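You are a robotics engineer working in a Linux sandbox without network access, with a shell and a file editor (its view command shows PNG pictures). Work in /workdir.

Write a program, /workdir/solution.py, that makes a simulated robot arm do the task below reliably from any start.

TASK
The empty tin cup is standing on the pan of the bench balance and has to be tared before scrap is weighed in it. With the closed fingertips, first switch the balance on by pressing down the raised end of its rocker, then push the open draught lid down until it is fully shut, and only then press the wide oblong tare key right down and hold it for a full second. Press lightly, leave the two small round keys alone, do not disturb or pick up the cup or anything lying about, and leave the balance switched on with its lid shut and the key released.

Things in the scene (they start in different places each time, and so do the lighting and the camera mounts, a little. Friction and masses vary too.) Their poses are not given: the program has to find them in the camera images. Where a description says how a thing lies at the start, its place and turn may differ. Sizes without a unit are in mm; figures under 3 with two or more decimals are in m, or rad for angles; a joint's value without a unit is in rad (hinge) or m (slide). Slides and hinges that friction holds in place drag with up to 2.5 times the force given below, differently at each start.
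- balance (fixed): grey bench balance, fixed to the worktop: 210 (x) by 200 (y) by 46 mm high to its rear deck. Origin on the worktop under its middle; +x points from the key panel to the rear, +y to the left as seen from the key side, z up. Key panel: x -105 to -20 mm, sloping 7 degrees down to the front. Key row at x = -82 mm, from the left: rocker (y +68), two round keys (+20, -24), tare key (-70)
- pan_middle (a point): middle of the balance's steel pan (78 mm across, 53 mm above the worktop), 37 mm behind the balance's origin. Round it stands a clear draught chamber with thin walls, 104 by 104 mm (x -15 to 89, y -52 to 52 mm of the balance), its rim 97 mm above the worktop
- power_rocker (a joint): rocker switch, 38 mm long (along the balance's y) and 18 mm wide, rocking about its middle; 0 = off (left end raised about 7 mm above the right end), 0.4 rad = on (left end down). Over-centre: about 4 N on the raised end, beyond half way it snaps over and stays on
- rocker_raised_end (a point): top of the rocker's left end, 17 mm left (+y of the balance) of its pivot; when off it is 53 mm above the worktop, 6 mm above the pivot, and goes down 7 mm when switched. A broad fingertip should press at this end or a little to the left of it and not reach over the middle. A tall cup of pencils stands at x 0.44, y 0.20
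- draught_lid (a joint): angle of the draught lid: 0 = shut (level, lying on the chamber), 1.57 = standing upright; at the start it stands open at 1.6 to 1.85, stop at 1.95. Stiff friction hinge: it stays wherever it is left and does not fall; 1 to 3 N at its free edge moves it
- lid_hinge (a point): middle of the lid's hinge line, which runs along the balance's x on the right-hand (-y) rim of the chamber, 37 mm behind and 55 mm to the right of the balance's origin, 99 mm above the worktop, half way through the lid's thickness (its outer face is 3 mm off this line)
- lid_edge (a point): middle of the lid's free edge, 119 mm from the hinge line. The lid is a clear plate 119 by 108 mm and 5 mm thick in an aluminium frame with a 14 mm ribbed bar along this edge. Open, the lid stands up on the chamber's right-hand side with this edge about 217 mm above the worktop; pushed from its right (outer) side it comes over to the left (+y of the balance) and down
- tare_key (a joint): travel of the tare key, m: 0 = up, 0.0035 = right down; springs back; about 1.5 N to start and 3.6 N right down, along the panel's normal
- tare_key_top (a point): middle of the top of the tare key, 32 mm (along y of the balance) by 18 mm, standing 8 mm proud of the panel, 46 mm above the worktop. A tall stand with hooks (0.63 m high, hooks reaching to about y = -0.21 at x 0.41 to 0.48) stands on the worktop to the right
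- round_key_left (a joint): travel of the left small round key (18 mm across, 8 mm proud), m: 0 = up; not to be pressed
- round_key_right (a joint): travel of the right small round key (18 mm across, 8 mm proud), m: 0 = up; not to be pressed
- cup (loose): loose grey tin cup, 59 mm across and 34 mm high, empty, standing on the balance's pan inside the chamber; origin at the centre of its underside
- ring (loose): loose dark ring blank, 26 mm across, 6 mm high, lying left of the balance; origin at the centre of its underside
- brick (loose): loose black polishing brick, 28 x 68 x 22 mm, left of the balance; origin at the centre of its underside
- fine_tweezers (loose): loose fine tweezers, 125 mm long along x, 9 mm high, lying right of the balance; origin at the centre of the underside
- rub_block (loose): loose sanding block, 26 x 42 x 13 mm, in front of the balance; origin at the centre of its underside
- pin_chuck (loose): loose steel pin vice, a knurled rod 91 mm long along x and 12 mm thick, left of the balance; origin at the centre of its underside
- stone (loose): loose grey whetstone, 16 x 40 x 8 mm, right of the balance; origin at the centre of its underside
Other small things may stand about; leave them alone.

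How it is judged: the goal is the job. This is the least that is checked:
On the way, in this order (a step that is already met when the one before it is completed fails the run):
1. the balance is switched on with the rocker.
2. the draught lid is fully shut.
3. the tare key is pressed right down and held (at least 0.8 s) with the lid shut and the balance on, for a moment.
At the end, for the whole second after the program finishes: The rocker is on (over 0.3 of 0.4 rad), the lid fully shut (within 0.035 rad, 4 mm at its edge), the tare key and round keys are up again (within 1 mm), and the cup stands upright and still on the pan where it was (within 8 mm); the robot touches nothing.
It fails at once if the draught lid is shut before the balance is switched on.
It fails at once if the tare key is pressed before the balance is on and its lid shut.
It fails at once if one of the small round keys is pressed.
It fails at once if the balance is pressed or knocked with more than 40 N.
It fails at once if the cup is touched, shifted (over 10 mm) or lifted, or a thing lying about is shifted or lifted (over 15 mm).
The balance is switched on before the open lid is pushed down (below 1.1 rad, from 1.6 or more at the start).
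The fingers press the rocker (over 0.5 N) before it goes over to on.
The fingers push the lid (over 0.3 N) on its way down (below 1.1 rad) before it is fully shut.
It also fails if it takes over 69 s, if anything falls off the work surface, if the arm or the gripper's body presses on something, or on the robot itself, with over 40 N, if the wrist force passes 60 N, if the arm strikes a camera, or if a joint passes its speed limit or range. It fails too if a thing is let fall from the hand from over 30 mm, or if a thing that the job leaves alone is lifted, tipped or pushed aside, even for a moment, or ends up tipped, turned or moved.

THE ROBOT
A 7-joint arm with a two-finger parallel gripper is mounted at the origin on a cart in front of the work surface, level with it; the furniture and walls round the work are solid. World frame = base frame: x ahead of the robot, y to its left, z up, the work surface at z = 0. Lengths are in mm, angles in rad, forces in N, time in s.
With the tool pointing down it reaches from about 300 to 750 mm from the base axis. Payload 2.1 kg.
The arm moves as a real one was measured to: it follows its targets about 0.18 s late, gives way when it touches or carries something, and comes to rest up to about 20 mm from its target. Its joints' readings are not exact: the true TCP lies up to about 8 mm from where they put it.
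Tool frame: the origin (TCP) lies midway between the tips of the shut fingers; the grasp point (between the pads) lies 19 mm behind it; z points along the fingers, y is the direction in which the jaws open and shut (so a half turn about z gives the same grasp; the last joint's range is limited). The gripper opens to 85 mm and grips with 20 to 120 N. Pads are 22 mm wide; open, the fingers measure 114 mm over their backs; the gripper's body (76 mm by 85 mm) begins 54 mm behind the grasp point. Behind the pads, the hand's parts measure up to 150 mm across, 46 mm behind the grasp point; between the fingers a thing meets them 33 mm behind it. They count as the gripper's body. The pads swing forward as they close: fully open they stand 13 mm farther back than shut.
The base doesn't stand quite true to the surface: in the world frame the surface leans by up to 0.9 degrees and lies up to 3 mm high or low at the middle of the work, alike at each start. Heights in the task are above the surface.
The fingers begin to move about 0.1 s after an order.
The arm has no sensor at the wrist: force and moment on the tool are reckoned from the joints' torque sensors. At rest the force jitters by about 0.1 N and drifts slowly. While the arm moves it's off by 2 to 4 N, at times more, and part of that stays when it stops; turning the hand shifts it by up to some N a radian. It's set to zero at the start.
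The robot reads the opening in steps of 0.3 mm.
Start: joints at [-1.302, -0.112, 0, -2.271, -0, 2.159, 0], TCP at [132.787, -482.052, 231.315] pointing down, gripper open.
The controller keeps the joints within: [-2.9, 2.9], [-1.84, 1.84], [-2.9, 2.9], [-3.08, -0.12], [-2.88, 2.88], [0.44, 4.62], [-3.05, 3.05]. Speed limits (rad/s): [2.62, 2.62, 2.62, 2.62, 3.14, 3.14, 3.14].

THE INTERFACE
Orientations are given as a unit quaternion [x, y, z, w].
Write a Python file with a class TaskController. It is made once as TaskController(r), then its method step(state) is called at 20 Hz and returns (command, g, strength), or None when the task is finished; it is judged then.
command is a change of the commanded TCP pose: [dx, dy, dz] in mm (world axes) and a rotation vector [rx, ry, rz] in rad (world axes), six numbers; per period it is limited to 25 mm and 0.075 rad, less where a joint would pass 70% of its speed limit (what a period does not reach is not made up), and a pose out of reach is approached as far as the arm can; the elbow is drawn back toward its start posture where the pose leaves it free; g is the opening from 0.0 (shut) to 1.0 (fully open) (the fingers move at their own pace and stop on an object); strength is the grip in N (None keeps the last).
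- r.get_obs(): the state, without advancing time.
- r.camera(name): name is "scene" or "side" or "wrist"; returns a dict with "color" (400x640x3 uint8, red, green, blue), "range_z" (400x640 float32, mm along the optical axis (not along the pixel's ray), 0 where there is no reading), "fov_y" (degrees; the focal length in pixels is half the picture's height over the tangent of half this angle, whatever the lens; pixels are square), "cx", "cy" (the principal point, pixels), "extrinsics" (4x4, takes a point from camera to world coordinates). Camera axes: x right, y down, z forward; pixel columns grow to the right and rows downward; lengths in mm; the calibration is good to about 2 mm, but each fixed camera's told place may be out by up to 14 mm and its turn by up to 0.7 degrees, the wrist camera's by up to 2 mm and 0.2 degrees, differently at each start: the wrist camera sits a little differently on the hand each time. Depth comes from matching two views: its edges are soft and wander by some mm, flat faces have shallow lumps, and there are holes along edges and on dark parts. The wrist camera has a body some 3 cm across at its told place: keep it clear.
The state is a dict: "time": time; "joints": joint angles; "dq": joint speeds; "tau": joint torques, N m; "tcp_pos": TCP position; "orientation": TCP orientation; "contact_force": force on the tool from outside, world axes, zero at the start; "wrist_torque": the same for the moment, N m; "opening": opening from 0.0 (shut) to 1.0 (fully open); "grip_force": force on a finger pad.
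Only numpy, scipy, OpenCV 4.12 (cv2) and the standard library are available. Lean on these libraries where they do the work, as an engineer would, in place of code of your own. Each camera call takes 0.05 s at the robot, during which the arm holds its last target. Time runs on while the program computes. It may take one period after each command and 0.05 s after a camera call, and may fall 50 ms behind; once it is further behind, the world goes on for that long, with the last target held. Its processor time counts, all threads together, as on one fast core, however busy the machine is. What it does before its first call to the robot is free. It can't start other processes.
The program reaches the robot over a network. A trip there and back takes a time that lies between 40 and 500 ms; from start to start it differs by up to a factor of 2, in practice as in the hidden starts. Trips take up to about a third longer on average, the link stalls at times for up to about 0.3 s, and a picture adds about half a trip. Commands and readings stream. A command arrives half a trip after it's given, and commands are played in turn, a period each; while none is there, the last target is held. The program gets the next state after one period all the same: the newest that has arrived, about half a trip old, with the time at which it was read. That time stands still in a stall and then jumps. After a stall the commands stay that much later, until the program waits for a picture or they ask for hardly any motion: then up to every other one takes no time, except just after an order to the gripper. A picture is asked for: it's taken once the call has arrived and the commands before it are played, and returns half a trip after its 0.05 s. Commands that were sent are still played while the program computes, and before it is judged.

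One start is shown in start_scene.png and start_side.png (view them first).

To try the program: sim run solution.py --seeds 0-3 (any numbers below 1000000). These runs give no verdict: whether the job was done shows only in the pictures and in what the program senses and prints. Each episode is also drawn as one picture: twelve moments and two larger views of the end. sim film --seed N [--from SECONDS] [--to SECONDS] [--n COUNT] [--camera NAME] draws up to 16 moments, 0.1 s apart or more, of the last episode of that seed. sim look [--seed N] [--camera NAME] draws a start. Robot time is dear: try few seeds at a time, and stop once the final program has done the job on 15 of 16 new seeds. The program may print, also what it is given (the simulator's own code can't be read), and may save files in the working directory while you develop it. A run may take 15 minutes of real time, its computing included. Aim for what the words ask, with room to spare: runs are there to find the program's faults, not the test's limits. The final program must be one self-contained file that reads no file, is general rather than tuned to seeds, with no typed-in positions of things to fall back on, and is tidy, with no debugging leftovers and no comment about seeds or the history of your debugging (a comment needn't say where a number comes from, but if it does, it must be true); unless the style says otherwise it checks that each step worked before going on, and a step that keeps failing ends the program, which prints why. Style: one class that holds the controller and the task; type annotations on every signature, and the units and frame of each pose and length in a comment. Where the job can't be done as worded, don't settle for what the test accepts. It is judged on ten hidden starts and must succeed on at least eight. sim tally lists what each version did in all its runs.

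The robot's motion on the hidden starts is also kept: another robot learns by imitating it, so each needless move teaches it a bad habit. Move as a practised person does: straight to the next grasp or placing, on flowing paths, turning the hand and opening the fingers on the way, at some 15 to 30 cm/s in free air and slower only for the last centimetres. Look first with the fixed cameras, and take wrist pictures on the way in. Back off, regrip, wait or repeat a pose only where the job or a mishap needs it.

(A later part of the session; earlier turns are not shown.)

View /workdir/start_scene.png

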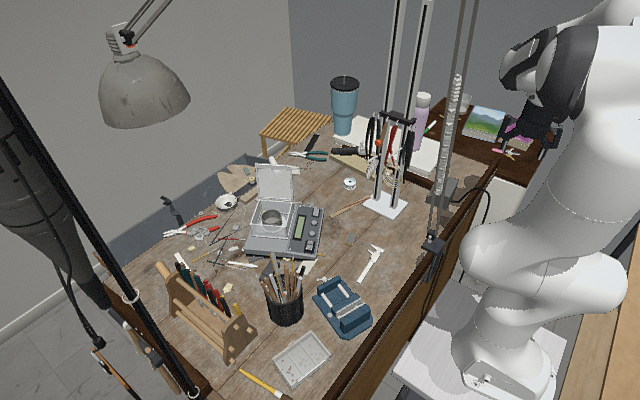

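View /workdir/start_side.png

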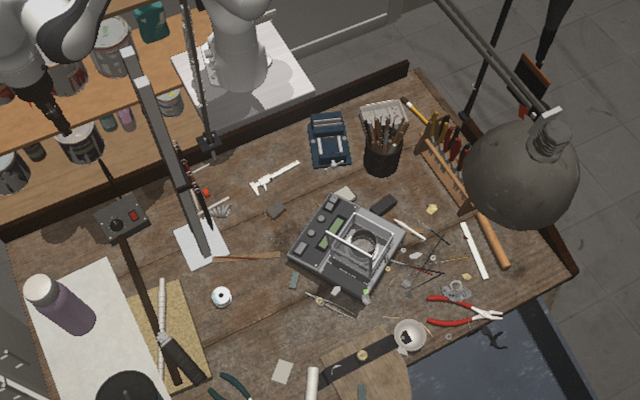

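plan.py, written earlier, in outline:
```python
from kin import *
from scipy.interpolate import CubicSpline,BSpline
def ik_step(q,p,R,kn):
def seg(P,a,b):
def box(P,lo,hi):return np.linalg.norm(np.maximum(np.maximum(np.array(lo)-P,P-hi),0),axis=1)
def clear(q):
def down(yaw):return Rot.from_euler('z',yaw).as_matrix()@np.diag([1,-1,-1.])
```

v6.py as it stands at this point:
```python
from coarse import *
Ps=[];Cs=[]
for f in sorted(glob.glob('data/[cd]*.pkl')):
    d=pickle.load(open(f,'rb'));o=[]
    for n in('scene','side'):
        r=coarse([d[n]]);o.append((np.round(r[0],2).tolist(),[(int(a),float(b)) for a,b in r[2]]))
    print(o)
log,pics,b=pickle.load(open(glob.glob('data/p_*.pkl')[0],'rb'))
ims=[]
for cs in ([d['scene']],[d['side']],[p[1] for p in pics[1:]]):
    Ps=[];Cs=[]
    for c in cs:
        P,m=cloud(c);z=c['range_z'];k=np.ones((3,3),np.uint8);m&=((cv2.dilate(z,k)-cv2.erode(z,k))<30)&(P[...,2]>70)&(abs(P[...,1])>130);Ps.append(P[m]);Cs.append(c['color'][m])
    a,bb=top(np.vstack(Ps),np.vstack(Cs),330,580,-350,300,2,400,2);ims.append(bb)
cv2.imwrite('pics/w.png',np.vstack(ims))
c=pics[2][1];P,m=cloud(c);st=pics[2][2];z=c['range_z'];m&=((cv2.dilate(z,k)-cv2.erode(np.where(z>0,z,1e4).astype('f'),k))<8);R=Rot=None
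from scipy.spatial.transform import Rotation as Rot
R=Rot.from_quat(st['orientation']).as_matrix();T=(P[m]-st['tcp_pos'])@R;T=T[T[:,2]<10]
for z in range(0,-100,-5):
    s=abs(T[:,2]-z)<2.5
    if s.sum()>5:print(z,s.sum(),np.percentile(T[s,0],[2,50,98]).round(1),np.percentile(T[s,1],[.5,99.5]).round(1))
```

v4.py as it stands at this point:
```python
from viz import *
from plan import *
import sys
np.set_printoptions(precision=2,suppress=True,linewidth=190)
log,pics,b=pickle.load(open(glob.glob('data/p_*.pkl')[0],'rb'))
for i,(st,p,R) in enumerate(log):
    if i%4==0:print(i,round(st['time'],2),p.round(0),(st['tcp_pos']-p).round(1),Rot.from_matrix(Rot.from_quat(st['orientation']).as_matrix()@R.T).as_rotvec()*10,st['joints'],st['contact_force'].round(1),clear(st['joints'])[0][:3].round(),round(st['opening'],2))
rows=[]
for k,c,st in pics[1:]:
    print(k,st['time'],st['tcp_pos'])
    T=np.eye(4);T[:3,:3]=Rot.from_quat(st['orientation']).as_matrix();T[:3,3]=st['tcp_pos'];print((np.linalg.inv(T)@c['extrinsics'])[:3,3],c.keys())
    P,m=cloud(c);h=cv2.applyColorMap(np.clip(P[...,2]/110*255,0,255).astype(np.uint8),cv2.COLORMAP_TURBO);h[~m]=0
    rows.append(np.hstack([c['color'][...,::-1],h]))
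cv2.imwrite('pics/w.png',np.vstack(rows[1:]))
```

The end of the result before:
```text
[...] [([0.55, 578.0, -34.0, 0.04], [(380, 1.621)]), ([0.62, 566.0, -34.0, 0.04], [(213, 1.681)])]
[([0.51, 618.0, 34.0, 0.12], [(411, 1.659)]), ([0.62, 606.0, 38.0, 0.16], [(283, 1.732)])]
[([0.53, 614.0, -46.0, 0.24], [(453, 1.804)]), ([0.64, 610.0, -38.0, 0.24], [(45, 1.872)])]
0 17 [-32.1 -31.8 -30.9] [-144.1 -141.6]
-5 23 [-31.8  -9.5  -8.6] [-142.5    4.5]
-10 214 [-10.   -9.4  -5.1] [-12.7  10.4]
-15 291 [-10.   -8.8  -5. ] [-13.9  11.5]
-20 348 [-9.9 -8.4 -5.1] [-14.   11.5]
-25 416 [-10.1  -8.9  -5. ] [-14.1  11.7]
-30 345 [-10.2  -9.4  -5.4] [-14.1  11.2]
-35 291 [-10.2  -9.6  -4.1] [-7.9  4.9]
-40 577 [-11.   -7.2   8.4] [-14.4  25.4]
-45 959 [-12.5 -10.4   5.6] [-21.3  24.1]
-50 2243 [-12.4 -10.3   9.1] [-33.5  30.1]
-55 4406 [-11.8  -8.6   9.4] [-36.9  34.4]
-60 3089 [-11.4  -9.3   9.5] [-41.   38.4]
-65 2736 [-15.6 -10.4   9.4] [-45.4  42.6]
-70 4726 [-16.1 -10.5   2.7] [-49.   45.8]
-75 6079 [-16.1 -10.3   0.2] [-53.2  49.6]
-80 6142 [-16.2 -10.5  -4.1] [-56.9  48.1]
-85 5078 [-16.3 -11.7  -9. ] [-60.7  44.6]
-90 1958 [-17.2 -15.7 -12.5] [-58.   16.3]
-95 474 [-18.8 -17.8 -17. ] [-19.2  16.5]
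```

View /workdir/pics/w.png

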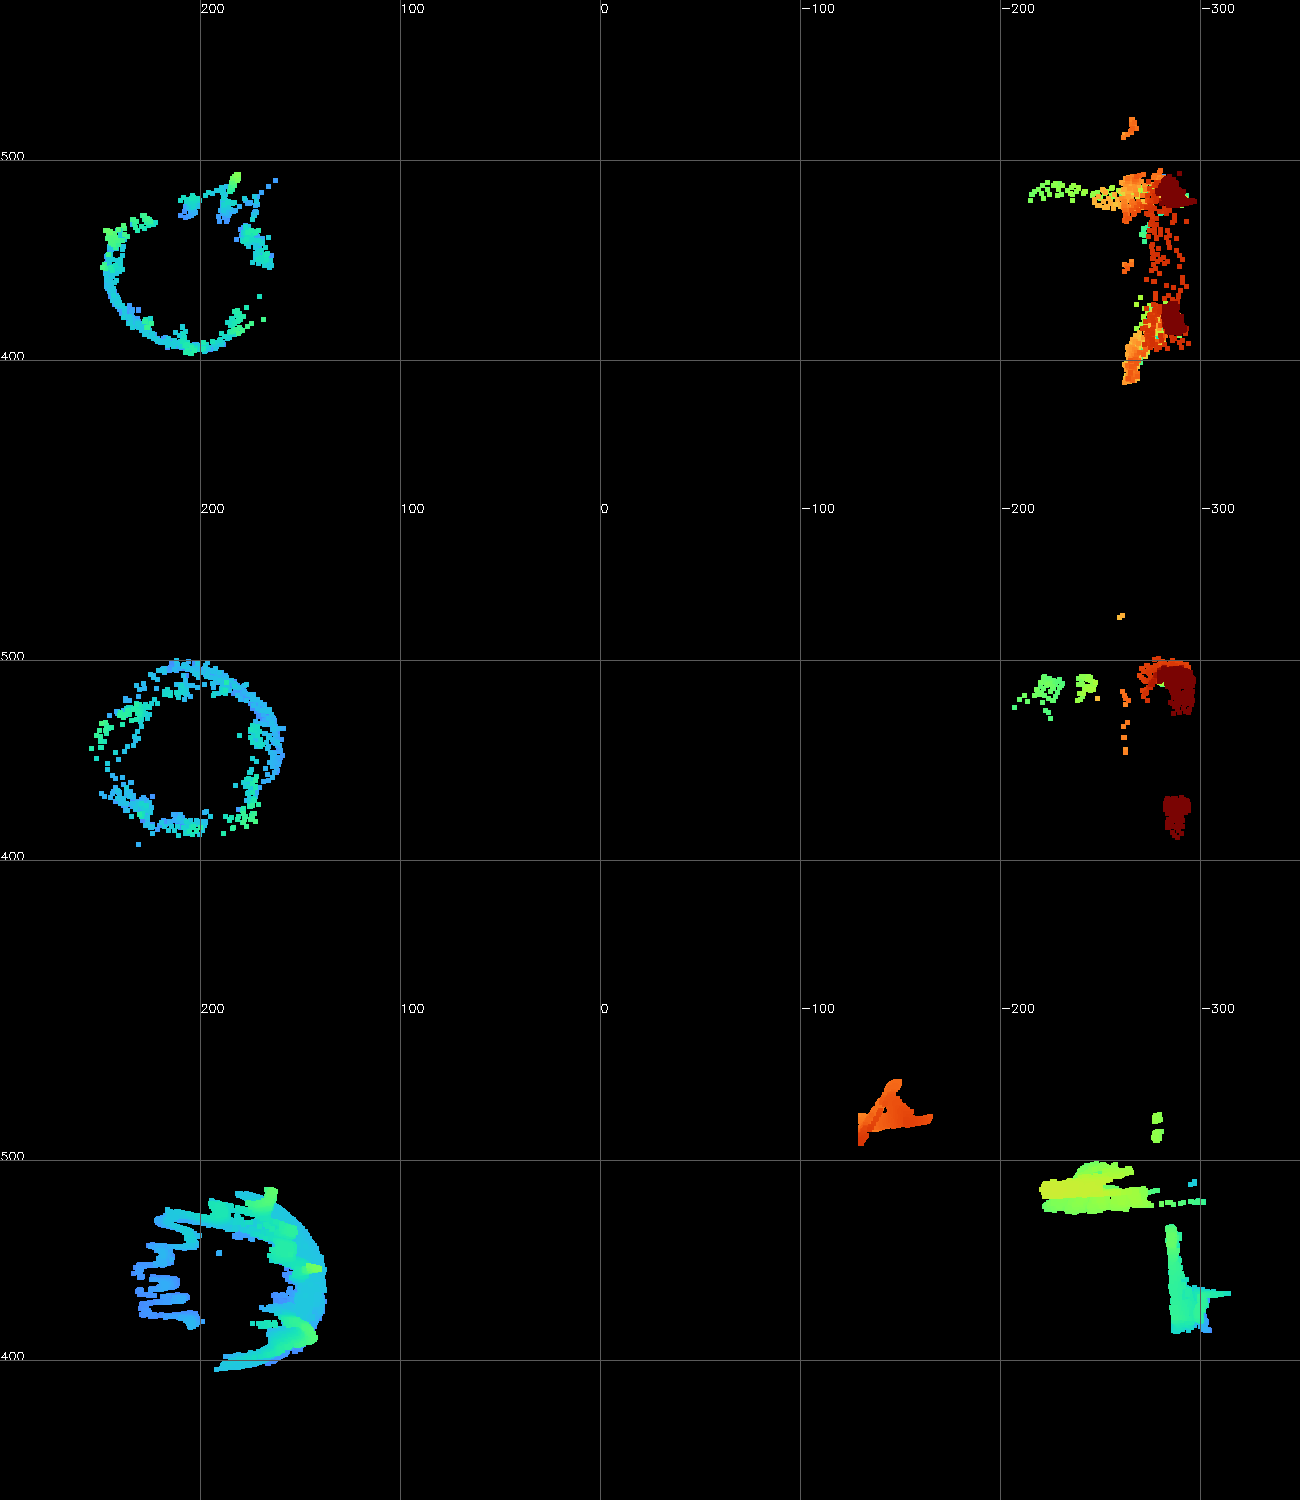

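```bash
cd /workdir; cat > solution.py <<'E'
"""Tare a bench balance with the shut fingertips: rocker on, lid shut, tare key held.

Lengths are in mm, angles in rad, forces in N, times in s. Frames:
  world    the robot's base frame: x ahead, y left, z up
  balance  on the worktop under the balance's middle: x to its rear, y left, z up
  tool     at the fingertips (TCP): z along the fingers, y across the jaws
A hand pose is [x, y, z, tilt_x, tilt_y, yaw] in the world frame: the TCP's place, and the
downward-pointing hand turned by yaw about z, then by the rotation vector (tilt_x, tilt_y, 0).
"""
from __future__ import annotations

from collections.abc import Callable, Generator, Sequence
from typing import Any

import cv2
import numpy as np
from scipy.interpolate import BSpline
from scipy.spatial.transform import Rotation

Array = np.ndarray
Motion = Generator[Array, None, None]  # yields one hand pose (world) per period


class TaskController:
    """Finds the balance, then works its rocker, lid and tare key, checking each step."""

    # The arm.
    PERIOD = 0.05  # s
    LAG = 0.35  # s from a command to its showing in the state
    STIFFNESS = 1.5  # N/mm, vertical, at the fingertips
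    AIR_SPEED = 260.0  # mm/s
    LID_SPEED = 120.0  # mm/s, while pushing the lid over
    TOUCH_SPEED = 18.0  # mm/s, for the last centimetre
    ACCELERATION = 600.0  # mm/s^2
    TURN_RADIUS = 250.0  # mm of path that a radian of turn counts for
    GRIP = 40.0  # N
    BUMP_FORCE = 30.0  # N, a change of force that stops a move
    TIP_HALF = np.array([11.0, 8.0])  # mm, half size of the shut fingertips' end, tool x and y
    HAND = np.array([  # mm, tool frame: spheres (x, y, z, radius) round the hand and its camera
        [0, 20, -55, 18], [0, -20, -55, 18], [0, 42, -82, 22], [0, -42, -82, 22],
        [0, 30, -105, 30], [0, -30, -105, 30], [0, 0, -105, 43], [0, 0, -140, 42],
        [0, 0, -185, 48], [0, 0, -230, 55], [-65, -17, -142, 24]], float)
    WRIST_BACK = 280.0  # mm from the TCP back to the wrist

    # Fixtures to keep clear of; mm, world frame.
    PENCIL_CUP = (440.0, 200.0, 62.0, 190.0)  # x, y, radius, height
    HOOK_STAND = (((405, -320, 100), (495, -208, 240)),  # boxes: low and high corner
                  ((365, -320, 0), (530, -245, 350)),
                  ((390, -320, 0), (505, -275, 635)))
    LAMP_POST = (280.0, -168.0, 85.0)  # x, y, its and the forearm's radius together
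    # Spline control poses (world) that draw the hand in between the base and the lamp's post.
    ROUND_THE_POST = np.array([[100, -330, 300, 0, 0, -1.2], [108, -170, 365, 0, 0, -0.9],
                               [158, -20, 375, 0, 0, -0.4], [300, 25, 335, 0, 0, 0.0]])
    CLEARANCE = 30.0  # mm, wanted round the hand

    # The balance; mm, balance frame.
    BODY_HALF = (105.0, 100.0)
    DECK_HEIGHT = 46.0
    PANEL_REAR = -20.0
    PANEL_SLOPE = float(np.radians(7.0))  # rad
    KEY_ROW = -82.0  # x
    ROCKER_Y, ROUND_KEYS_Y, TARE_Y = 68.0, (20.0, -24.0), -70.0
    ROCKER_END = np.array([KEY_ROW, 86.0, 53.0])
    TARE_TOP = np.array([KEY_ROW, TARE_Y, 46.0])
    TARE_TRAVEL = 3.5
    CHAMBER = ((-17, -60, 0), (91, 64, 104))  # box round it and the shut lid
    HINGE = np.array([37.0, -55.0, 99.0])
    LID_LENGTH = 119.0
    LID_FACE = 3.0  # the outer face's distance from the hinge line
    LID_PUSH_RADIUS = 99.0  # from the hinge line to where the fingertips push

    # The task.
    SEARCH_MIDDLE = np.array([590.0, -30.0, 0.0])  # mm, world: middle of the bench area searched
    LOOK_HEIGHT = 62.0  # mm above a key, where the wrist picture is taken
    SLOW_HEIGHT = 10.0  # mm above a surface, where the press begins
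    ROCKER_FORCE, LID_FORCE, TARE_FORCE = 7.0, 4.0, 7.0  # N; the lid's comes on top of its drag
    RETRY_FORCE = 3.0  # N more at each further try
    TRIES = 3
    HOLD_TIME = 1.2  # s
    LID_SHUT = 0.02  # rad

    def __init__(self, r: Any) -> None:
        self.robot = r
        self.state: dict[str, Any] = {}
        self.pose = np.zeros(6)  # the hand pose wanted now, world
        self.command = np.zeros(6)  # the hand pose last commanded, world
        self.trim = np.zeros(3)  # mm, world: added to the pose to make up for the arm's sag
        self.history: list[tuple[float, Array]] = []  # time and wanted TCP place (mm, world)
        self.origin = np.zeros(3)  # mm, world: the balance's origin
        self.yaw = 0.0  # rad, world: the balance's turn
        self.lid_angle = 0.0  # rad, as last seen
        self.free_force = 0.0  # N, world z: the force read just before the present touch
        self.task = self._task()

    # ------------------------------------------------------------------ the task

    def step(self, state: dict[str, Any]) -> tuple[Array, float, float] | None:
        """Return the next change of pose (mm and rad, world axes), the opening and the grip."""
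        self.state = state
        try:
            self.pose = next(self.task)
        except StopIteration:
            return None
        self.history.append((state["time"], self.pose[:3].copy()))
        target = self.pose + np.r_[self.trim, 0, 0, 0]
        turn = self._rotation(target[3:]) * self._rotation(self.command[3:]).inv()
        change = np.r_[target[:3] - self.command[:3], turn.as_rotvec()]
        self.command = target
        return change, 0.0, self.GRIP

    def _task(self) -> Motion:
        tool_x = Rotation.from_quat(self.state["orientation"]).apply([1, 0, 0])
        self.pose = np.r_[self.state["tcp_pos"], 0, 0, np.arctan2(tool_x[1], tool_x[0])]
        self.command = self.pose.copy()
        try:
            self._find_balance()
            yield from self._switch_on()
            yield from self._shut_lid()
            yield from self._tare()
            print("Done: balance on, lid shut, tare key held and released.")
        except RuntimeError as fault:
            print(f"Stopped: {fault}.")
            if self.history:
                yield from self._move([self._raised(self.pose, 30)])

    def _switch_on(self) -> Motion:
        attitude = self._choose_attitude([self.ROCKER_END], (0.0, 0.6), (-0.08, 0.0), (0.0, 0.4))
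        look = self._raised(self._key_pose(self.ROCKER_END, attitude), self.LOOK_HEIGHT)
        lead_in = look + [-50, -0.4 * look[1], 130, 0, 0, 0]
        yield from self._move([*self.ROUND_THE_POST, lead_in, self._raised(look, 40), look],
                              end_speed=40.0)
        for attempt in range(self.TRIES):
            yield from self._press_key(self.ROCKER_END, attitude,
                                       self.ROCKER_FORCE + attempt * self.RETRY_FORCE)
            if self._rocker_is_on():
                return
            yield from self._move([self._raised(self.pose, self.LOOK_HEIGHT)])
        raise RuntimeError("the rocker does not go over to on")

    def _shut_lid(self) -> Motion:
        for attempt in range(self.TRIES):
            if self.lid_angle > 0.15:
                yield from self._swing_lid()
            shut_height = self._to_world(self._lid_point(0.0, self.LID_PUSH_RADIUS))[2]
            yield from self._press(shut_height, self.LID_FORCE + attempt * self.RETRY_FORCE,
                                   depth=7.0, steer=False)
            self._look_at_lid()
            if self.lid_angle < self.LID_SHUT:
                return
        raise RuntimeError(f"the lid stays open by {self.lid_angle:.2f} rad")

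    def _swing_lid(self) -> Motion:
        """Go over the lid's top edge and down behind it, then bring it over along its arc."""
        radius, behind = self.LID_PUSH_RADIUS, self.lid_angle + 0.3
        ends = [self._lid_point(behind, radius), self._lid_point(0.0, radius)]
        attitude = self._choose_attitude(ends, (0.0, 0.0), (0.0, 0.45), (0.0, 0.0))
        edge = self._rotation(attitude).apply([0, -self.TIP_HALF[1], 0])  # the tip's left edge

        def pose_at(point: Array) -> Array:
            """The hand pose (world) with the tip's left edge at a point (mm, balance frame)."""
            return np.r_[self._to_world(point) - edge, attitude]

        top = self._lid_point(self.lid_angle, self.LID_LENGTH)
        over = [self._raised(self.pose, 70), pose_at(top + [-45, 85, 35]),
                pose_at(top + [-10, 5, 45]), pose_at(top + [0, -32, 22])]
        angles = np.linspace(behind, self.SLOW_HEIGHT / radius, 12)
        arc = [pose_at(self._lid_point(angle, radius)) for angle in angles]
        yield from self._move(over + arc, end_speed=self.TOUCH_SPEED, slow_from=len(over))

    def _tare(self) -> Motion:
        attitude = self._choose_attitude([self.TARE_TOP], (-0.6, 0.0), (0.0, 0.45), (-0.12, 0.3))
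        look = self._raised(self._key_pose(self.TARE_TOP, attitude), self.LOOK_HEIGHT)
        yield from self._move([self._raised(self.pose, 45), self._raised(look, 45), look],
                              end_speed=40.0)
        for attempt in range(self.TRIES):
            force = self.TARE_FORCE + attempt * self.RETRY_FORCE
            yield from self._press_key(self.TARE_TOP, attitude, force)
            since, held = self.state["time"], self._tare_is_down(attitude)
            while held and self.state["time"] - since < self.HOLD_TIME:
                yield self.pose
                held = self._tare_is_down(attitude)
            yield from self._move([self._raised(self.pose, self.LOOK_HEIGHT)])
            if held:
                self._check_panel_at_end()
                return
        raise RuntimeError("the tare key could not be held right down")

    def _tare_is_down(self, attitude: Array) -> bool:
        """Whether the tip is on the key, has sunk with it, and bears more than its spring."""
        offset = self.state["tcp_pos"] - self._key_pose(self.TARE_TOP, attitude)[:3]
        return bool(np.hypot(*offset[:2]) < 9.0 and -self.TARE_TRAVEL - 7.0 < offset[2] < 2.0
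                    and self.state["contact_force"][2] - self.free_force > 4.6)

    # ------------------------------------------------------------------ motion

    def _press_key(self, key: Array, attitude: Array, force: float) -> Motion:
        """From just above a key (mm, balance frame): look, come down on it and press."""
        self._look_at_panel(key)
        touch = self._key_pose(key, attitude)
        yield from self._move([self._raised(touch, 40), self._raised(touch, 25),
                               self._raised(touch, self.SLOW_HEIGHT)], end_speed=self.TOUCH_SPEED)
        yield from self._press(touch[2], force, depth=14.0, steer=True)

    def _press(self, height: float, force: float, depth: float, steer: bool) -> Motion:
        """Lower the hand on a surface at a height (mm, world) until it bears a force.

        The travel that is commanded but not yet felt is counted as force to come, so the late
        readings cause no overshoot. The tip goes at most depth (mm) below the surface.
        """
        readings = [self.state["contact_force"][2]]
        start = self.state["time"]
        while self.state["time"] - start < 6.0:
            tip, reading = self.state["tcp_pos"], self.state["contact_force"][2]
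            if tip[2] > height + 6.0:
                readings.append(reading)
                if steer:
                    self._update_trim(np.array([1.0, 1.0, 0.0]))
            self.free_force = float(np.median(readings[-5:]))
            missing = force - (reading - self.free_force)
            if missing < 0.7 and tip[2] < height + 6.0 or tip[2] < height - depth:
                return
            unfelt = self._wanted_earlier()[2] - self.pose[2]
            travel = 0.6 * (missing / self.STIFFNESS - unfelt)
            yield self._raised(self.pose, -np.clip(travel, 0.0, self.TOUCH_SPEED * self.PERIOD))
        raise RuntimeError("a press does not come to an end")

    def _move(self, controls: Sequence[Array], end_speed: float = 0.0,
              slow_from: int | None = None) -> Motion:
        """Follow a spline from the present pose, shaped by control poses (world), to the last.

        From the control pose numbered slow_from on, the lid's pace is kept.
        """
        points = np.array([self.pose, *controls])
        degree = min(3, len(points) - 1)
        knots = np.r_[np.zeros(degree), np.linspace(0, 1, len(points) - degree + 1), np.ones(degree)]
        u = np.linspace(0, 1, 400)
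        path = BSpline(knots, points, degree)(u)
        strides = np.diff(path, axis=0) * np.repeat([1.0, self.TURN_RADIUS], 3)
        lengths = np.maximum(np.linalg.norm(strides, axis=1), 1e-6)
        s = np.r_[0, np.cumsum(lengths)]
        bend = np.linalg.norm(np.diff(strides / lengths[:, None], axis=0), axis=1) / lengths[1:]
        limit = np.minimum(self.AIR_SPEED, np.sqrt(self.ACCELERATION / (bend + 1e-9)))
        limit = np.r_[self.TOUCH_SPEED, limit, end_speed]
        if slow_from is not None:
            slow = u >= knots[slow_from + 3]
            limit[slow] = np.minimum(limit[slow], self.LID_SPEED)
        gain = 2 * self.ACCELERATION * s
        speed = np.sqrt(np.maximum(1.0, np.minimum(
            np.minimum.accumulate(limit ** 2 - gain) + gain,
            np.minimum.accumulate((limit ** 2 + gain)[::-1])[::-1] - gain)))
        times = np.r_[0, np.cumsum(2 * lengths / (speed[1:] + speed[:-1]))]
        force = self.state["contact_force"]
        for t in np.linspace(0, times[-1], int(np.ceil(times[-1] / self.PERIOD)) + 1)[1:]:
            if np.linalg.norm(self.state["contact_force"] - force) > self.BUMP_FORCE:
                raise RuntimeError("the hand has run into something")
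            yield np.array([np.interp(t, times, column) for column in path.T])

    def _update_trim(self, axes: Array) -> None:
        """Move the trim against the following error along the chosen world axes."""
        error = self._wanted_earlier() - self.state["tcp_pos"]
        if self.state["time"] > self.history[-1][0]:
            self.trim = np.clip(self.trim + 0.1 * axes * np.clip(error, -6, 6), -25, 25)

    def _wanted_earlier(self) -> Array:
        """The wanted TCP place (mm, world) that the newest state should show."""
        seen = self.state["time"] - self.LAG
        return next((place for t, place in reversed(self.history) if t <= seen), self.history[0][1])

    # ------------------------------------------------------------------ geometry

    @staticmethod
    def _rotation(attitude: Array) -> Rotation:
        """Tool-to-world rotation of one or many attitudes (tilt_x, tilt_y, yaw; rad, world)."""
        return (Rotation.from_rotvec(attitude * [1, 1, 0]) * Rotation.from_rotvec(attitude * [0, 0, 1])
                * Rotation.from_rotvec([np.pi, 0, 0]))

    @staticmethod
    def _raised(pose: Array, height: float) -> Array:
        """A hand pose (world) moved up by a height (mm)."""
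        return pose + [0, 0, height, 0, 0, 0]

    def _axes(self) -> Array:
        """The balance's axes as columns, world frame."""
        return Rotation.from_rotvec([0, 0, self.yaw]).as_matrix()

    def _to_world(self, points: Array) -> Array:
        """Points (mm) from the balance frame to the world frame."""
        return points @ self._axes().T + self.origin

    def _to_balance(self, points: Array) -> Array:
        """Points (mm) from the world frame to the balance frame."""
        return (points - self.origin) @ self._axes()

    def _lid_point(self, angle: float, radius: float) -> Array:
        """The point (mm, balance frame) of the lid's outer face at a radius (mm) from its hinge."""
        c, s = np.cos(angle), np.sin(angle)
        return self.HINGE + [0, radius * c - self.LID_FACE * s, radius * s + self.LID_FACE * c]

    def _key_pose(self, key: Array, attitude: Array) -> Array:
        """The hand pose (world) that sets the tip's lower part on a key's top (mm, balance frame)."""
        rotation = self._rotation(attitude)
        normal = self._axes() @ [-np.sin(self.PANEL_SLOPE), 0, np.cos(self.PANEL_SLOPE)]
        rise = rotation.inv().apply(normal)[:2]  # of the tip's end face off the panel, per mm
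        lower_part = rotation.apply(np.r_[-0.7 * self.TIP_HALF * np.tanh(rise / 0.2), 0])
        lowest = abs(rise) @ self.TIP_HALF + lower_part @ normal
        return np.r_[self._to_world(key) - lower_part + [0, 0, lowest], attitude]

    def _choose_attitude(self, places: Sequence[Array], turn: tuple[float, float],
                         left: tuple[float, float], rear: tuple[float, float]) -> Array:
        """The most upright attitude (world) that leaves room round the hand.

        The tip is to be at each of the places (mm, balance frame). turn, left and rear bound
        (rad) the hand's yaw against the balance and its lean to the balance's left and rear.
        """
        ranges = [np.unique(np.linspace(*bounds, 9)) for bounds in (turn, left, rear)]
        turns, lefts, rears = (grid.ravel() for grid in np.meshgrid(*ranges))
        attitudes = np.c_[-lefts, rears, turns + self.yaw] @ self._axes().T
        matrices = self._rotation(attitudes).as_matrix()
        room = np.min([self._room(self._to_world(place), matrices) for place in places], axis=0)
        cost = np.maximum(self.CLEARANCE - room, 0) + 25 * turns ** 2 + 60 * (lefts ** 2 + rears ** 2)
        return attitudes[np.argmin(cost)]

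    def _room(self, tip: Array, matrices: Array) -> Array:
        """Free space (mm) round the hand for a tip place (mm, world) and each tool rotation."""
        centres = tip + np.einsum("nij,kj->nki", matrices, self.HAND[:, :3])

        def off_box(points: Array, box: Sequence[Sequence[float]]) -> Array:
            """Distance (mm) of points from a box in the same frame."""
            return np.linalg.norm(points - np.clip(points, *box), axis=-1)

        x, y, radius, height = self.PENCIL_CUP
        beside = np.hypot(centres[..., 0] - x, centres[..., 1] - y) - radius
        gaps = [np.hypot(np.maximum(beside, 0), np.maximum(centres[..., 2] - height, 0)),
                off_box(self._to_balance(centres), self.CHAMBER) + 0.4 * self.CLEARANCE,
                *(off_box(centres, box) for box in self.HOOK_STAND)]
        wrist = tip - self.WRIST_BACK * matrices[:, :, 2]
        x, y, radius = self.LAMP_POST
        forearm = (x * wrist[:, 1] - y * wrist[:, 0]) / np.hypot(wrist[:, 0], wrist[:, 1]) - radius
        return np.minimum((np.min(gaps, axis=0) - self.HAND[:, 3]).min(axis=1), forearm)

    # ------------------------------------------------------------------ seeing

    def _cloud(self, camera: str, stride: int = 1, max_jump: float = np.inf) -> Array:
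        """A camera's points (mm, world), less those at depth jumps over max_jump (mm)."""
        picture = self.robot.camera(camera)
        depth = picture["range_z"]
        jump = cv2.morphologyEx(depth, cv2.MORPH_GRADIENT, np.ones((3, 3), np.uint8))
        v, u = (stride * i for i in np.nonzero(((depth > 0) & (jump < max_jump))[::stride, ::stride]))
        focal = depth.shape[0] / 2 / np.tan(np.radians(picture["fov_y"]) / 2)
        rays = np.c_[(u - picture["cx"]) / focal, (v - picture["cy"]) / focal, np.ones(len(u))]
        extrinsics = np.asarray(picture["extrinsics"])
        return (rays * depth[v, u, None]) @ extrinsics[:3, :3].T + extrinsics[:3, 3]

    @staticmethod
    def _fit_plane(points: Array, tolerances: Sequence[float]) -> Array:
        """(a, b, c) of the plane z = a x + b y + c that most of the points (mm) lie on."""
        design = np.c_[points[:, :2], np.ones(len(points))]
        plane = np.array([0, 0, np.median(points[:, 2]) if len(points) else 0])
        for tolerance in tolerances:
            near = abs(points[:, 2] - design @ plane) < tolerance
            if near.sum() < 60:
                raise RuntimeError("a surface is not where it should be seen")
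            plane = np.linalg.lstsq(design[near], points[near, 2], rcond=None)[0]
        return plane

    @staticmethod
    def _match(layers: Sequence[tuple[Array, Array]], template: Callable[[Array, Array], list[Array]],
               size: tuple[float, float], reach: float, cell: float,
               yaws: Array) -> tuple[float, Array, float]:
        """Lay a plan-view template over layers of labelled points (mm) near their frame's origin.

        size is the template's half extent, reach the shift searched and cell the raster (all mm).
        Returns the score (1 = every template cell agrees), the shift (mm) and the yaw (rad).
        """
        half, slack = np.ceil(np.array(size) / cell).astype(int), int(reach / cell)
        shape = 2 * (half + slack) + 1
        image = np.zeros((*shape, len(layers)), np.float32)
        for k, (points, labels) in enumerate(layers):
            index = np.rint(points[:, :2] / cell).astype(int) + half + slack
            keep = ((index >= 0) & (index < shape)).all(axis=1) & (labels != 0)
            image[index[keep, 0], index[keep, 1], k] = labels[keep]
        x, y = np.mgrid[-half[0]:half[0] + 1, -half[1]:half[1] + 1].astype(np.float32) * cell
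        best = (-np.inf, np.zeros(3), 0.0)
        for yaw in yaws:
            c, s = float(np.cos(yaw)), float(np.sin(yaw))
            pattern = np.dstack(template(c * x + s * y, c * y - s * x)).astype(np.float32)
            _, peak, _, (j, i) = cv2.minMaxLoc(cv2.matchTemplate(image, pattern, cv2.TM_CCORR))
            score = peak / float(abs(pattern).sum())
            if score > best[0]:
                best = (score, np.array([i - slack, j - slack, 0.0]) * cell, float(yaw))
        return best

    def _body_template(self, x: Array, y: Array) -> list[Array]:
        """Plan of the balance (mm, balance frame): its deck against the worktop, and the rim."""
        body = np.maximum(abs(x) - self.BODY_HALF[0], abs(y) - self.BODY_HALF[1])
        rim = np.maximum(abs(x - self.HINGE[0]), abs(y)) - 52
        return [np.where(body < 0, 1, -1) * (body < 16) * (rim > 0), 2 * (abs(rim) < 5)]

    def _panel_template(self, x: Array, y: Array) -> list[Array]:
        """Plan of the key row (mm from its middle): keys against panel, panel against worktop."""
        keys = np.min([np.maximum(abs(x) - 9, abs(y - self.ROCKER_Y) - 19),
                       np.maximum(abs(x) - 9, abs(y - self.TARE_Y) - 16),
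                       *(np.hypot(x, y - middle) - 9 for middle in self.ROUND_KEYS_Y)], axis=0)
        body = np.maximum(-x - self.KEY_ROW - self.BODY_HALF[0], abs(y) - self.BODY_HALF[1])
        return [-np.clip(keys / 1.5, -1, 1) * (keys < 6), -0.5 * np.sign(body) * (abs(body) < 5) * (x < 15)]

    def _find_balance(self) -> None:
        """Place the balance roughly, and read its lid's angle, with the two fixed cameras."""
        sightings = []
        yaws = np.arange(-0.8, 0.81, 0.08)
        for camera in ("side", "scene"):
            points = self._cloud(camera) - self.SEARCH_MIDDLE
            points = points[(abs(points[:, :2]) < 280).all(axis=1)]
            plane = self._fit_plane(points[abs(points[:, 2]) < 30][::7], (10, 5, 3))
            points[:, 2] -= points[:, :2] @ plane[:2] + plane[2]
            height = points[:, 2]
            layers = [(points, 1 * (abs(height - 42) < 12) - (abs(height) < 11)),
                      (points, 1 * (abs(height - 95) < 10))]
            for _ in range(2):
                score, shift, self.yaw = self._match(layers, self._body_template, (160, 160), 120, 4.0, yaws)
                yaws = self.yaw + np.linspace(-0.08, 0.08, 7)
            if score < 0.35:
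                yaws = np.arange(-0.8, 0.81, 0.08)
                continue
            self.origin = self.SEARCH_MIDDLE + shift
            lid = self._to_balance(points + self.SEARCH_MIDDLE) - self.HINGE
            angle, radius = np.arctan2(lid[:, 2], lid[:, 1]), np.hypot(lid[:, 2], lid[:, 1])
            on_lid = (abs(lid[:, 0]) < 50) & (abs(radius - 100) < 30) & (abs(angle - 1.72) < 0.4)
            if on_lid.sum() >= 10:
                sightings.append([*self.origin, self.yaw, np.median(angle[on_lid])])
        if not sightings:
            raise RuntimeError("the fixed cameras do not show the balance with its lid open")
        mean = np.mean(sightings, axis=0)
        self.origin, self.yaw, self.lid_angle = mean[:3], float(mean[3]), float(mean[4])

    def _over_panel(self, points: Array) -> tuple[Array, Array]:
        """Points (mm, balance frame) with z counted from the key panel as seen in them.

        Also returns the plane (a, b, c) by which that panel departs from the expected one.
        """
        flat = points.copy()
        flat[:, 2] -= self.DECK_HEIGHT + (flat[:, 0] - self.PANEL_REAR) * np.tan(self.PANEL_SLOPE)
        panel = (abs(flat[:, 0] + 68) < 32) & (abs(flat[:, 1]) < 90) & (abs(flat[:, 2]) < 20)
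        plane = self._fit_plane(flat[panel], (4, 2.5, 1.5, 1.5))
        flat[:, 2] -= flat[:, :2] @ plane[:2] + plane[2]
        return flat, plane

    def _look_at_panel(self, key: Array) -> Array:
        """Correct the balance's pose from a wrist picture, truest at a key (mm, balance frame).

        Returns the picture's points (mm, balance frame) with z counted from the panel.
        """
        cloud = self._cloud("wrist", stride=2, max_jump=12.0)
        flat, _ = self._over_panel(self._to_balance(cloud))
        row = np.array([self.KEY_ROW, 0, 0])
        points, height = flat - row, flat[:, 2]
        layers = [(points, 1 * (abs(height - 11) < 7) - (abs(height) < 4)),
                  (points, 1 * (abs(height) < 4) - (height < -12))]
        score, shift, turn = self._match(layers, self._panel_template, (42, 112), 36, 1.5,
                                         np.linspace(-0.12, 0.12, 17))
        if score < 0.25:
            raise RuntimeError("the wrist camera does not show the key row")
        row_middle = self._to_world(row + shift)
        self.yaw += turn
        self.origin = row_middle - self._axes() @ row
        flat, plane = self._over_panel(self._to_balance(cloud))
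        self.origin[2] += plane @ [key[0], key[1], 1]
        return flat

    def _key_height(self, flat: Array, y: float) -> float:
        """Height (mm) over the panel of the key row's top at y (mm, balance frame); nan if hidden."""
        patch = (abs(flat[:, 0] - self.KEY_ROW) < 6) & (abs(flat[:, 1] - y) < 4) & (abs(flat[:, 2]) < 19)
        return float(np.median(flat[patch, 2])) if patch.sum() >= 8 else np.nan

    def _rocker_is_on(self) -> bool:
        """Whether the rocker's right end, beside the fingertips, has come up."""
        flat = self._look_at_panel(self.ROCKER_END)
        return self._key_height(flat, self.ROCKER_Y - 12) > 12.0

    def _look_at_lid(self) -> None:
        """Read the angle of the lowered lid against the key panel; keep the old one if unseen."""
        points = self._to_balance(self._cloud("wrist", stride=2, max_jump=12.0))
        _, panel = self._over_panel(points)
        lid = points - self.HINGE
        lid = lid[(abs(lid[:, 0] + 33) < 15) & (abs(lid[:, 1] - 55) < 42) & (abs(lid[:, 2] - 10) < 20)]
        if len(lid) > 200:
            self.lid_angle = float(self._fit_plane(lid, (10, 4, 2, 1.5))[1] - panel[1])

    def _check_panel_at_end(self) -> None:
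        """See that the tare key has come up as high as the round keys again."""
        flat = self._look_at_panel(self.TARE_TOP)
        if self._key_height(flat, self.TARE_Y) < self._key_height(flat, self.ROUND_KEYS_Y[1]) - 2.0:
            raise RuntimeError("the tare key has not come up again")
E
cat > hook.py <<'E'


import pickle, time
_Base = TaskController
class _Spy:
    def __init__(s, r, o): s.r=r; s.o=o
    def camera(s, n):
        c=s.r.camera(n); s.o.pics.append((len(s.o.log),n,c,s.o.origin.copy(),s.o.yaw,s.o.state)); return c
class TaskController(_Base):
    def __init__(s, r):
        s.log=[]; s.pics=[]; s.ev=[]; super().__init__(_Spy(r,s))
    def note(s,*a):
        s.ev.append((len(s.log),a)); print(f"[{len(s.log)} t={s.state['time']:.2f}]",*[np.round(x,3).tolist() if isinstance(x,(float,np.ndarray)) else x for x in a])
    def step(s, st):
        o=super().step(st); s.log.append((st,s.pose.copy(),s.command.copy(),s.origin.copy(),s.yaw))
        if o is None:
            k=f"{s.pics[0][2]['extrinsics'][0][3]:.2f}"; print('id',k)
            pickle.dump((s.log,s.pics,s.ev),open(f'/workdir/data/r_{k}.pkl','wb'))
        return o
    def _find_balance(s):
        super()._find_balance(); s.note('coarse',s.origin.round(),s.yaw,s.lid_angle)
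    def _match(s,*a):
        r=_Base._match(*a); s.sc=r; return r
    def _look_at_panel(s,k):
        f=super()._look_at_panel(k); s.note('panel',s.origin.round(1),s.yaw,'score',s.sc[0],'shift',s.sc[1][:2],'h',np.array([s._key_height(f,y) for y in (80,56,20,-24,-70)]).round(1)); return f
    def _look_at_lid(s):
        super()._look_at_lid(); s.note('lid',s.lid_angle)
    def _choose_attitude(s,*a):
        r=super()._choose_attitude(*a); s.note('att',(r@s._axes()-[0,0,s.yaw]).round(2),'room',float(min(s._room(s._to_world(p),s._rotation(r[None]).as_matrix())[0] for p in a[0]).round())); return r
    def _press(s,h,*a,**k):
        s.note('press',h)
        yield from super()._press(h,*a,**k)
        s.note('pressed F',s.state['contact_force'][2]-s.free_force,'dz',s.state['tcp_pos'][2]-h,'xyerr',((s.state['tcp_pos']-s.pose[:3])@s._axes()).round(1),'trim',s.trim.round(1))
E
cat > offl.py <<'E'
import sys,pickle,glob,time,numpy as np
from solution import TaskController as T
import plan
from plan import *
np.set_printoptions(precision=2,suppress=True,linewidth=190)
def ik(q,p,R,kn=.034):
    for it in range(2):
        F=frames(q);J=jac(F);e=np.r_[(p-F[-1][:3,3])/1000,Rot.from_matrix(R@F[-1][:3,:3].T).as_rotvec()]
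        Jp=np.linalg.pinv(J);q=q+Jp@e+((np.eye(7)-Jp@J)@((Q0-q)*[0,0,1,0,0,0,0])*kn if it==0 else 0)
    return q
class Rb:
    def __init__(s,d):s.d=d
    def camera(s,n):return s.d[n]
class M(T):
    def _find_balance(s):s.origin=np.array([*s.b[:2],0.]);s.yaw=s.b[2];s.lid_angle=s.b[3]
    def _look_at_panel(s,k):pass
    def _rocker_is_on(s):return True
    def _look_at_lid(s):s.lid_angle=0
    def _tare_is_down(s,a):return True
    def _check_panel_at_end(s):pass
    def _choose_attitude(s,*a):r=super()._choose_attitude(*a);s.att.append(r@s._axes()-[0,0,s.yaw]);return r
    def _press(s,h,*a,**k):
        s.ph+=1
        for i in range(12):yield s._raised(s.pose,-1)
def more(c,q):
    F=frames(q);H=T.HAND;P=np.vstack([H[:,:3],[[0,0,-8],[0,0,-28]]])@F[-1][:3,:3].T+F[-1][:3,3];r=np.r_[H[:,3],12,14]
    cup=(np.hypot(np.maximum(np.hypot(P[:,0]-440,P[:,1]-200)-62,0),np.maximum(P[:,2]-190,0))-r).min()
    st=min((box(P,*b)-r).min() for b in T.HOOK_STAND)
    B=c._to_balance(P);lid=99
    if c.ph<=1:
        L=(B-T.HINGE)@Rot.from_euler('x',c.b[3]).as_matrix();d=box(L,(-54,0,-4),(54,119,6))-r
        if not(L[-2,1]<112 and L[-2,2]>0 and abs(L[-2,0])<20) and not c.inarc:lid=d.min()
        else:c.inarc=True
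    ch=(box(B,*T.CHAMBER)-r)[:-2].min()
    return cup,st,lid,ch
if __name__=='__main__':
  if 'p' in sys.argv:
    for f in sorted(glob.glob('data/[cd]*.pkl')):
        c=T(Rb(pickle.load(open(f,'rb'))));t=time.process_time();c._find_balance();print(c.origin,round(c.yaw,3),round(c.lid_angle,2),round(time.process_time()-t,2))
    log,pics,b=pickle.load(open(glob.glob('data/p_*.pkl')[0],'rb'))
    for k,p,st in pics[1:]:
        c=T(Rb({'wrist':p}));c.origin=np.array([598,-46,0.]);c.yaw=.13;t=time.process_time();f=c._look_at_panel(T.ROCKER_END);print(c.origin,c.yaw,np.array([c._key_height(f,y) for y in(80,56,20,-24,-70)]),time.process_time()-t)
    q=Q0.copy()
    for i,(st,p,R) in enumerate(log[:120]):
        q=ik(q,p,R)
        if i%12==0:print(q,log[i+7][0]['joints'])
  print('pole stand shelf self lamp | cup hooks lid chamber')
  for b in [(600,-40,0,1.7),(545,-70,.36,1.85),(578,24,-.44,1.6),(560,-90,.2,1.85),(640,-118,-.06,1.85),(616,42,.38,1.6),(550,45,-.48,1.85),(550,-120,.48,1.85),(550,-120,-.48,1.85),(650,45,.48,1.6),(650,45,-.48,1.6),(550,45,0,1.6)]:
    c=M(None);c.b=b;c.ph=0;c.att=[];c.inarc=False;q=Q0.copy();t=0;m=[];vm=0
    while True:
        F=frames(q);st=dict(time=t,tcp_pos=F[-1][:3,3],orientation=Rot.from_matrix(F[-1][:3,:3]).as_quat(),contact_force=np.zeros(3))
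        if c.step(st) is None:break
        qn=ik(q,c.command[:3],c._rotation(c.command[3:]).as_matrix());vm=max(vm,abs(qn-q).max()*20);q=qn;t+=.05;m.append(np.r_[clear(q)[0],more(c,q)])
    m=np.array(m);print(b,m.min(0).round(),m.argmin(0)[[0,5,6]],round(t,1),round(vm,2),*c.att)
E
python3 offl.py p | grep -v Done
```

```text
[608. -20.   0.] -0.24 1.61 0.69
[598. -50.   0.] 0.133 1.79 0.79
[546. -70.   0.] 0.373 1.67 0.84
[570. -44.   0.] -0.467 1.74 0.85
[572. -60.   0.] -0.04 1.68 0.82
[ 640. -118.    0.] -0.053 1.64 0.83
[578.  26.   0.] -0.427 1.73 0.79
[614.  44.   0.] 0.373 1.81 0.89
[562. -90.   0.] 0.213 1.77 0.76
[650. -62.   0.] -0.027 1.62 0.76
[554. -42.   0.] -0.373 1.72 0.77
[572. -34.   0.] 0.027 1.65 0.76
[610.  34.   0.] 0.133 1.67 0.71
[614. -42.   0.] 0.24 1.83 0.76
[619.4  -48.83   6.92] 0.19 [12.43   nan  6.4   6.82  7.24] 0.0838277319999996
[619.4  -48.83   6.88] 0.19 [11.99  7.52  6.38  6.77  7.22] 0.06354871599999967
[620.89 -48.64   6.59] 0.19 [12.13  7.39  6.8   6.74   nan] 0.07211602299999953
[616.81 -52.2    5.43] 0.19 [12.16  8.11  6.7   6.85  7.14] 0.0683920699999998
[615.52 -53.88   4.56] 0.19 [12.43  8.08  6.44  6.95  7.07] 0.060899603999999385
[-1.3  -0.11  0.   -2.27  0.    2.16 -0.  ] [-1.3  -0.11 -0.   -2.27 -0.    2.16 -0.  ]
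[-1.29 -0.44  0.   -2.48  0.    2.04 -0.06] [-1.29 -0.39  0.   -2.44  0.    2.03 -0.04]
[-1.2  -0.94  0.02 -2.66  0.02  1.72 -0.16] [-1.2  -0.89  0.02 -2.62  0.01  1.7  -0.14]
[-0.98 -1.31  0.12 -2.68  0.12  1.36 -0.25] [-0.94 -1.27  0.12 -2.65  0.11  1.36 -0.19]
[-0.72 -1.25  0.39 -2.65  0.38  1.43 -0.34] [-0.48 -1.21  0.28 -2.67  0.24  1.51 -0.17]
[-0.72 -0.78  0.63 -2.54  0.44  1.84 -0.42] [-0.32 -0.68  0.31 -2.6   0.21  1.95 -0.18]
[-0.83 -0.21  0.82 -2.38  0.19  2.23 -0.26] [-0.31 -0.17  0.31 -2.42  0.07  2.25 -0.18]
[-0.71 -0.03  0.71 -2.34  0.03  2.32 -0.13] [-0.26 -0.02  0.26 -2.35  0.03  2.32 -0.15]
[-0.57 -0.03  0.58 -2.34  0.02  2.32 -0.13] [-0.2  -0.02  0.2  -2.35  0.03  2.32 -0.15]
[-0.45  0.04  0.48 -2.36 -0.03  2.39 -0.07] [-0.15  0.04  0.19 -2.35  0.01  2.39 -0.11]
pole stand shelf self lamp | cup hooks lid chamber
(600, -40, 0, 1.7) [23. 42. 54. 82. 88. 50. 41. 16. 31.] [146  90 271] 13.9 1.21 [0. 0. 0.] [-0.11  0.    0.  ] [-0.06  0.04  0.  ]
(545, -70, 0.36, 1.85) [ 27.  16.  54.  82. 155.  98.  15.   5.  19.] [143  94 272] 14.0 0.91 [0. 0. 0.] [-0.23 -0.    0.  ] [-0.34  0.25  0.  ]
(578, 24, -0.44, 1.6) [ 12. 103.  54.  82.  75.  19.  94.  20.  21.] [ 99 113 152] 14.0 1.33 [0.08 0.35 0.  ] [0. 0. 0.] [ 0.   -0.02  0.  ]
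(560, -90, 0.2, 1.85) [ 23.  10.  54.  82. 129.  98.  10.   1.  14.] [145  93 273] 14.0 0.95 [0. 0. 0.] [-0.34 -0.    0.  ] [-0.39  0.3   0.  ]
(640, -118, -0.06, 1.85) [  3.  22.  54.  82.  57. 127.  25.   3.  26.] [154 112 279] 14.3 1.1 [0. 0. 0.] [-0.39  0.    0.  ] [-0.28  0.09  0.  ]
(616, 42, 0.38, 1.6) [ 24. 119.  54.  82.  50.  13. 113.  21.  25.] [149 100 240] 13.9 1.28 [0.08 0.3  0.  ] [0. 0. 0.] [-0.   -0.01  0.  ]
(550, 45, -0.48, 1.85) [16. 86. 54. 82. 63.  3. 77. 14. 19.] [ 97 112 152] 14.2 1.47 [-0.   0.4  0. ] [0. 0. 0.] [ 0.   -0.02  0.  ]
(550, -120, 0.48, 1.85) [  7. -12.  54.  82. 185. 138. -12.   3.  17.] [269 198 276] 14.2 0.86 [0.   0.05 0.  ] [-0.39  0.    0.  ] [-0.23  0.3   0.  ]
(550, -120, -0.48, 1.85) [-11. -22.  54.  82. 132.  75. -30.   6.  28.] [147 109 145] 14.1 1.52 [0. 0. 0.] [-0.28  0.    0.  ] [-0.23 -0.12 -0.15]
(650, 45, 0.48, 1.6) [ 16. 121.  54.  82.  23.  28. 118.  21.  33.] [149 102 272] 14.0 1.07 [0.04 0.   0.  ] [0. 0. 0.] [-0.   -0.02  0.  ]
(650, 45, -0.48, 1.6) [  9. 149.  55.  82.  27.  38. 150.  21.  33.] [ 91 118 154] 14.2 2.66 [0. 0. 0.] [0. 0. 0.] [ 0.   -0.02  0.  ]
(550, 45, 0, 1.6) [ 32. 116.  55.  82.  94. -22. 119.  20.  17.] [ 96  98 221] 13.8 1.36 [0.08 0.4  0.  ] [0. 0. 0.] [ 0.   -0.01  0.  ]
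```

```bash
cd /workdir; cat > fitik.py <<'E'
from plan import *
import pickle,glob
from scipy.optimize import least_squares
np.set_printoptions(precision=3,suppress=True,linewidth=190)
log,pics,b=pickle.load(open(glob.glob('data/p_*.pkl')[0],'rb'))
def sim(x):
    W=np.diag(np.exp(np.r_[x[0],0,x[1],0,x[2],0,x[3]]));q=Q0.copy();o=[]
    for st,p,R in log[:-7]:
        for it in range(2):
            F=frames(q);J=jac(F);e=np.r_[(p-F[-1][:3,3])/1000,Rot.from_matrix(R@F[-1][:3,:3].T).as_rotvec()]
            Jp=W@J.T@np.linalg.inv(J@W@J.T);q=q+Jp@e+((np.eye(7)-Jp@J)@((Q0-q)*[x[4],x[5],x[6],x[5],x[7],x[5],x[8]]) if it==0 else 0)
        o.append(q)
    return np.array(o)
Y=np.array([l[0]['joints'] for l in log[7:]])
r=least_squares(lambda x:np.r_[(sim(x)-Y)[:,[0,2]].ravel(),x[:4]*.01],[1,0,0,0,0,0,.03,0,0],max_nfev=25);print(r.x,np.sqrt(np.mean(r.fun**2)))
print(np.c_[sim(r.x),Y][::16])
E
python3 fitik.py
```

```text
[ 0.45   0.79   1.014  0.579  0.     0.075  0.044 -0.004  0.011] 0.003844692909038272
[[-1.302 -0.114  0.    -2.272  0.     2.159 -0.    -1.302 -0.107 -0.    -2.272 -0.     2.159 -0.   ]
 [-1.27  -0.608  0.006 -2.561  0.004  1.953 -0.089 -1.267 -0.567  0.006 -2.522  0.     1.93  -0.071]
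 [-1.056 -1.216  0.065 -2.681  0.061  1.466 -0.208 -1.053 -1.171  0.071 -2.651  0.059  1.452 -0.187]
 [-0.483 -1.174  0.277 -2.659  0.256  1.502 -0.159 -0.478 -1.212  0.278 -2.674  0.244  1.511 -0.174]
 [-0.314 -0.471  0.307 -2.5    0.155  2.044 -0.194 -0.317 -0.506  0.308 -2.541  0.167  2.063 -0.18 ]
 [-0.271 -0.025  0.276 -2.34   0.009  2.316 -0.121 -0.272 -0.02   0.275 -2.353  0.032  2.32  -0.151]
 [-0.204 -0.024  0.209 -2.34   0.007  2.316 -0.12  -0.197 -0.02   0.201 -2.352  0.029  2.32  -0.149]
 [-0.131  0.084  0.18  -2.362 -0.023  2.444 -0.053 -0.128  0.094  0.181 -2.357 -0.     2.436 -0.081]
 [-0.081  0.105  0.139 -2.363 -0.023  2.467 -0.045 -0.076  0.12   0.133 -2.357 -0.003  2.459 -0.073]
 [-0.047  0.14   0.104 -2.37  -0.024  2.509 -0.044 -0.049  0.149  0.106 -2.361 -0.003  2.495 -0.073]
 [-0.025  0.14   0.078 -2.37  -0.018  2.509 -0.053 -0.029  0.158  0.08  -2.361 -0.003  2.502 -0.073]
 [-0.091 -0.035 -0.015 -2.277 -0.001  2.242 -0.226 -0.088 -0.018 -0.013 -2.286 -0.003  2.272 -0.201]
 [-0.104 -0.04  -0.018 -2.257 -0.001  2.217 -0.242 -0.097 -0.024 -0.017 -2.27  -0.003  2.247 -0.216]
 [-0.156 -0.034 -0.06  -2.104 -0.002  2.07  -0.335 -0.157 -0.026 -0.054 -2.119 -0.003  2.099 -0.311]]
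```

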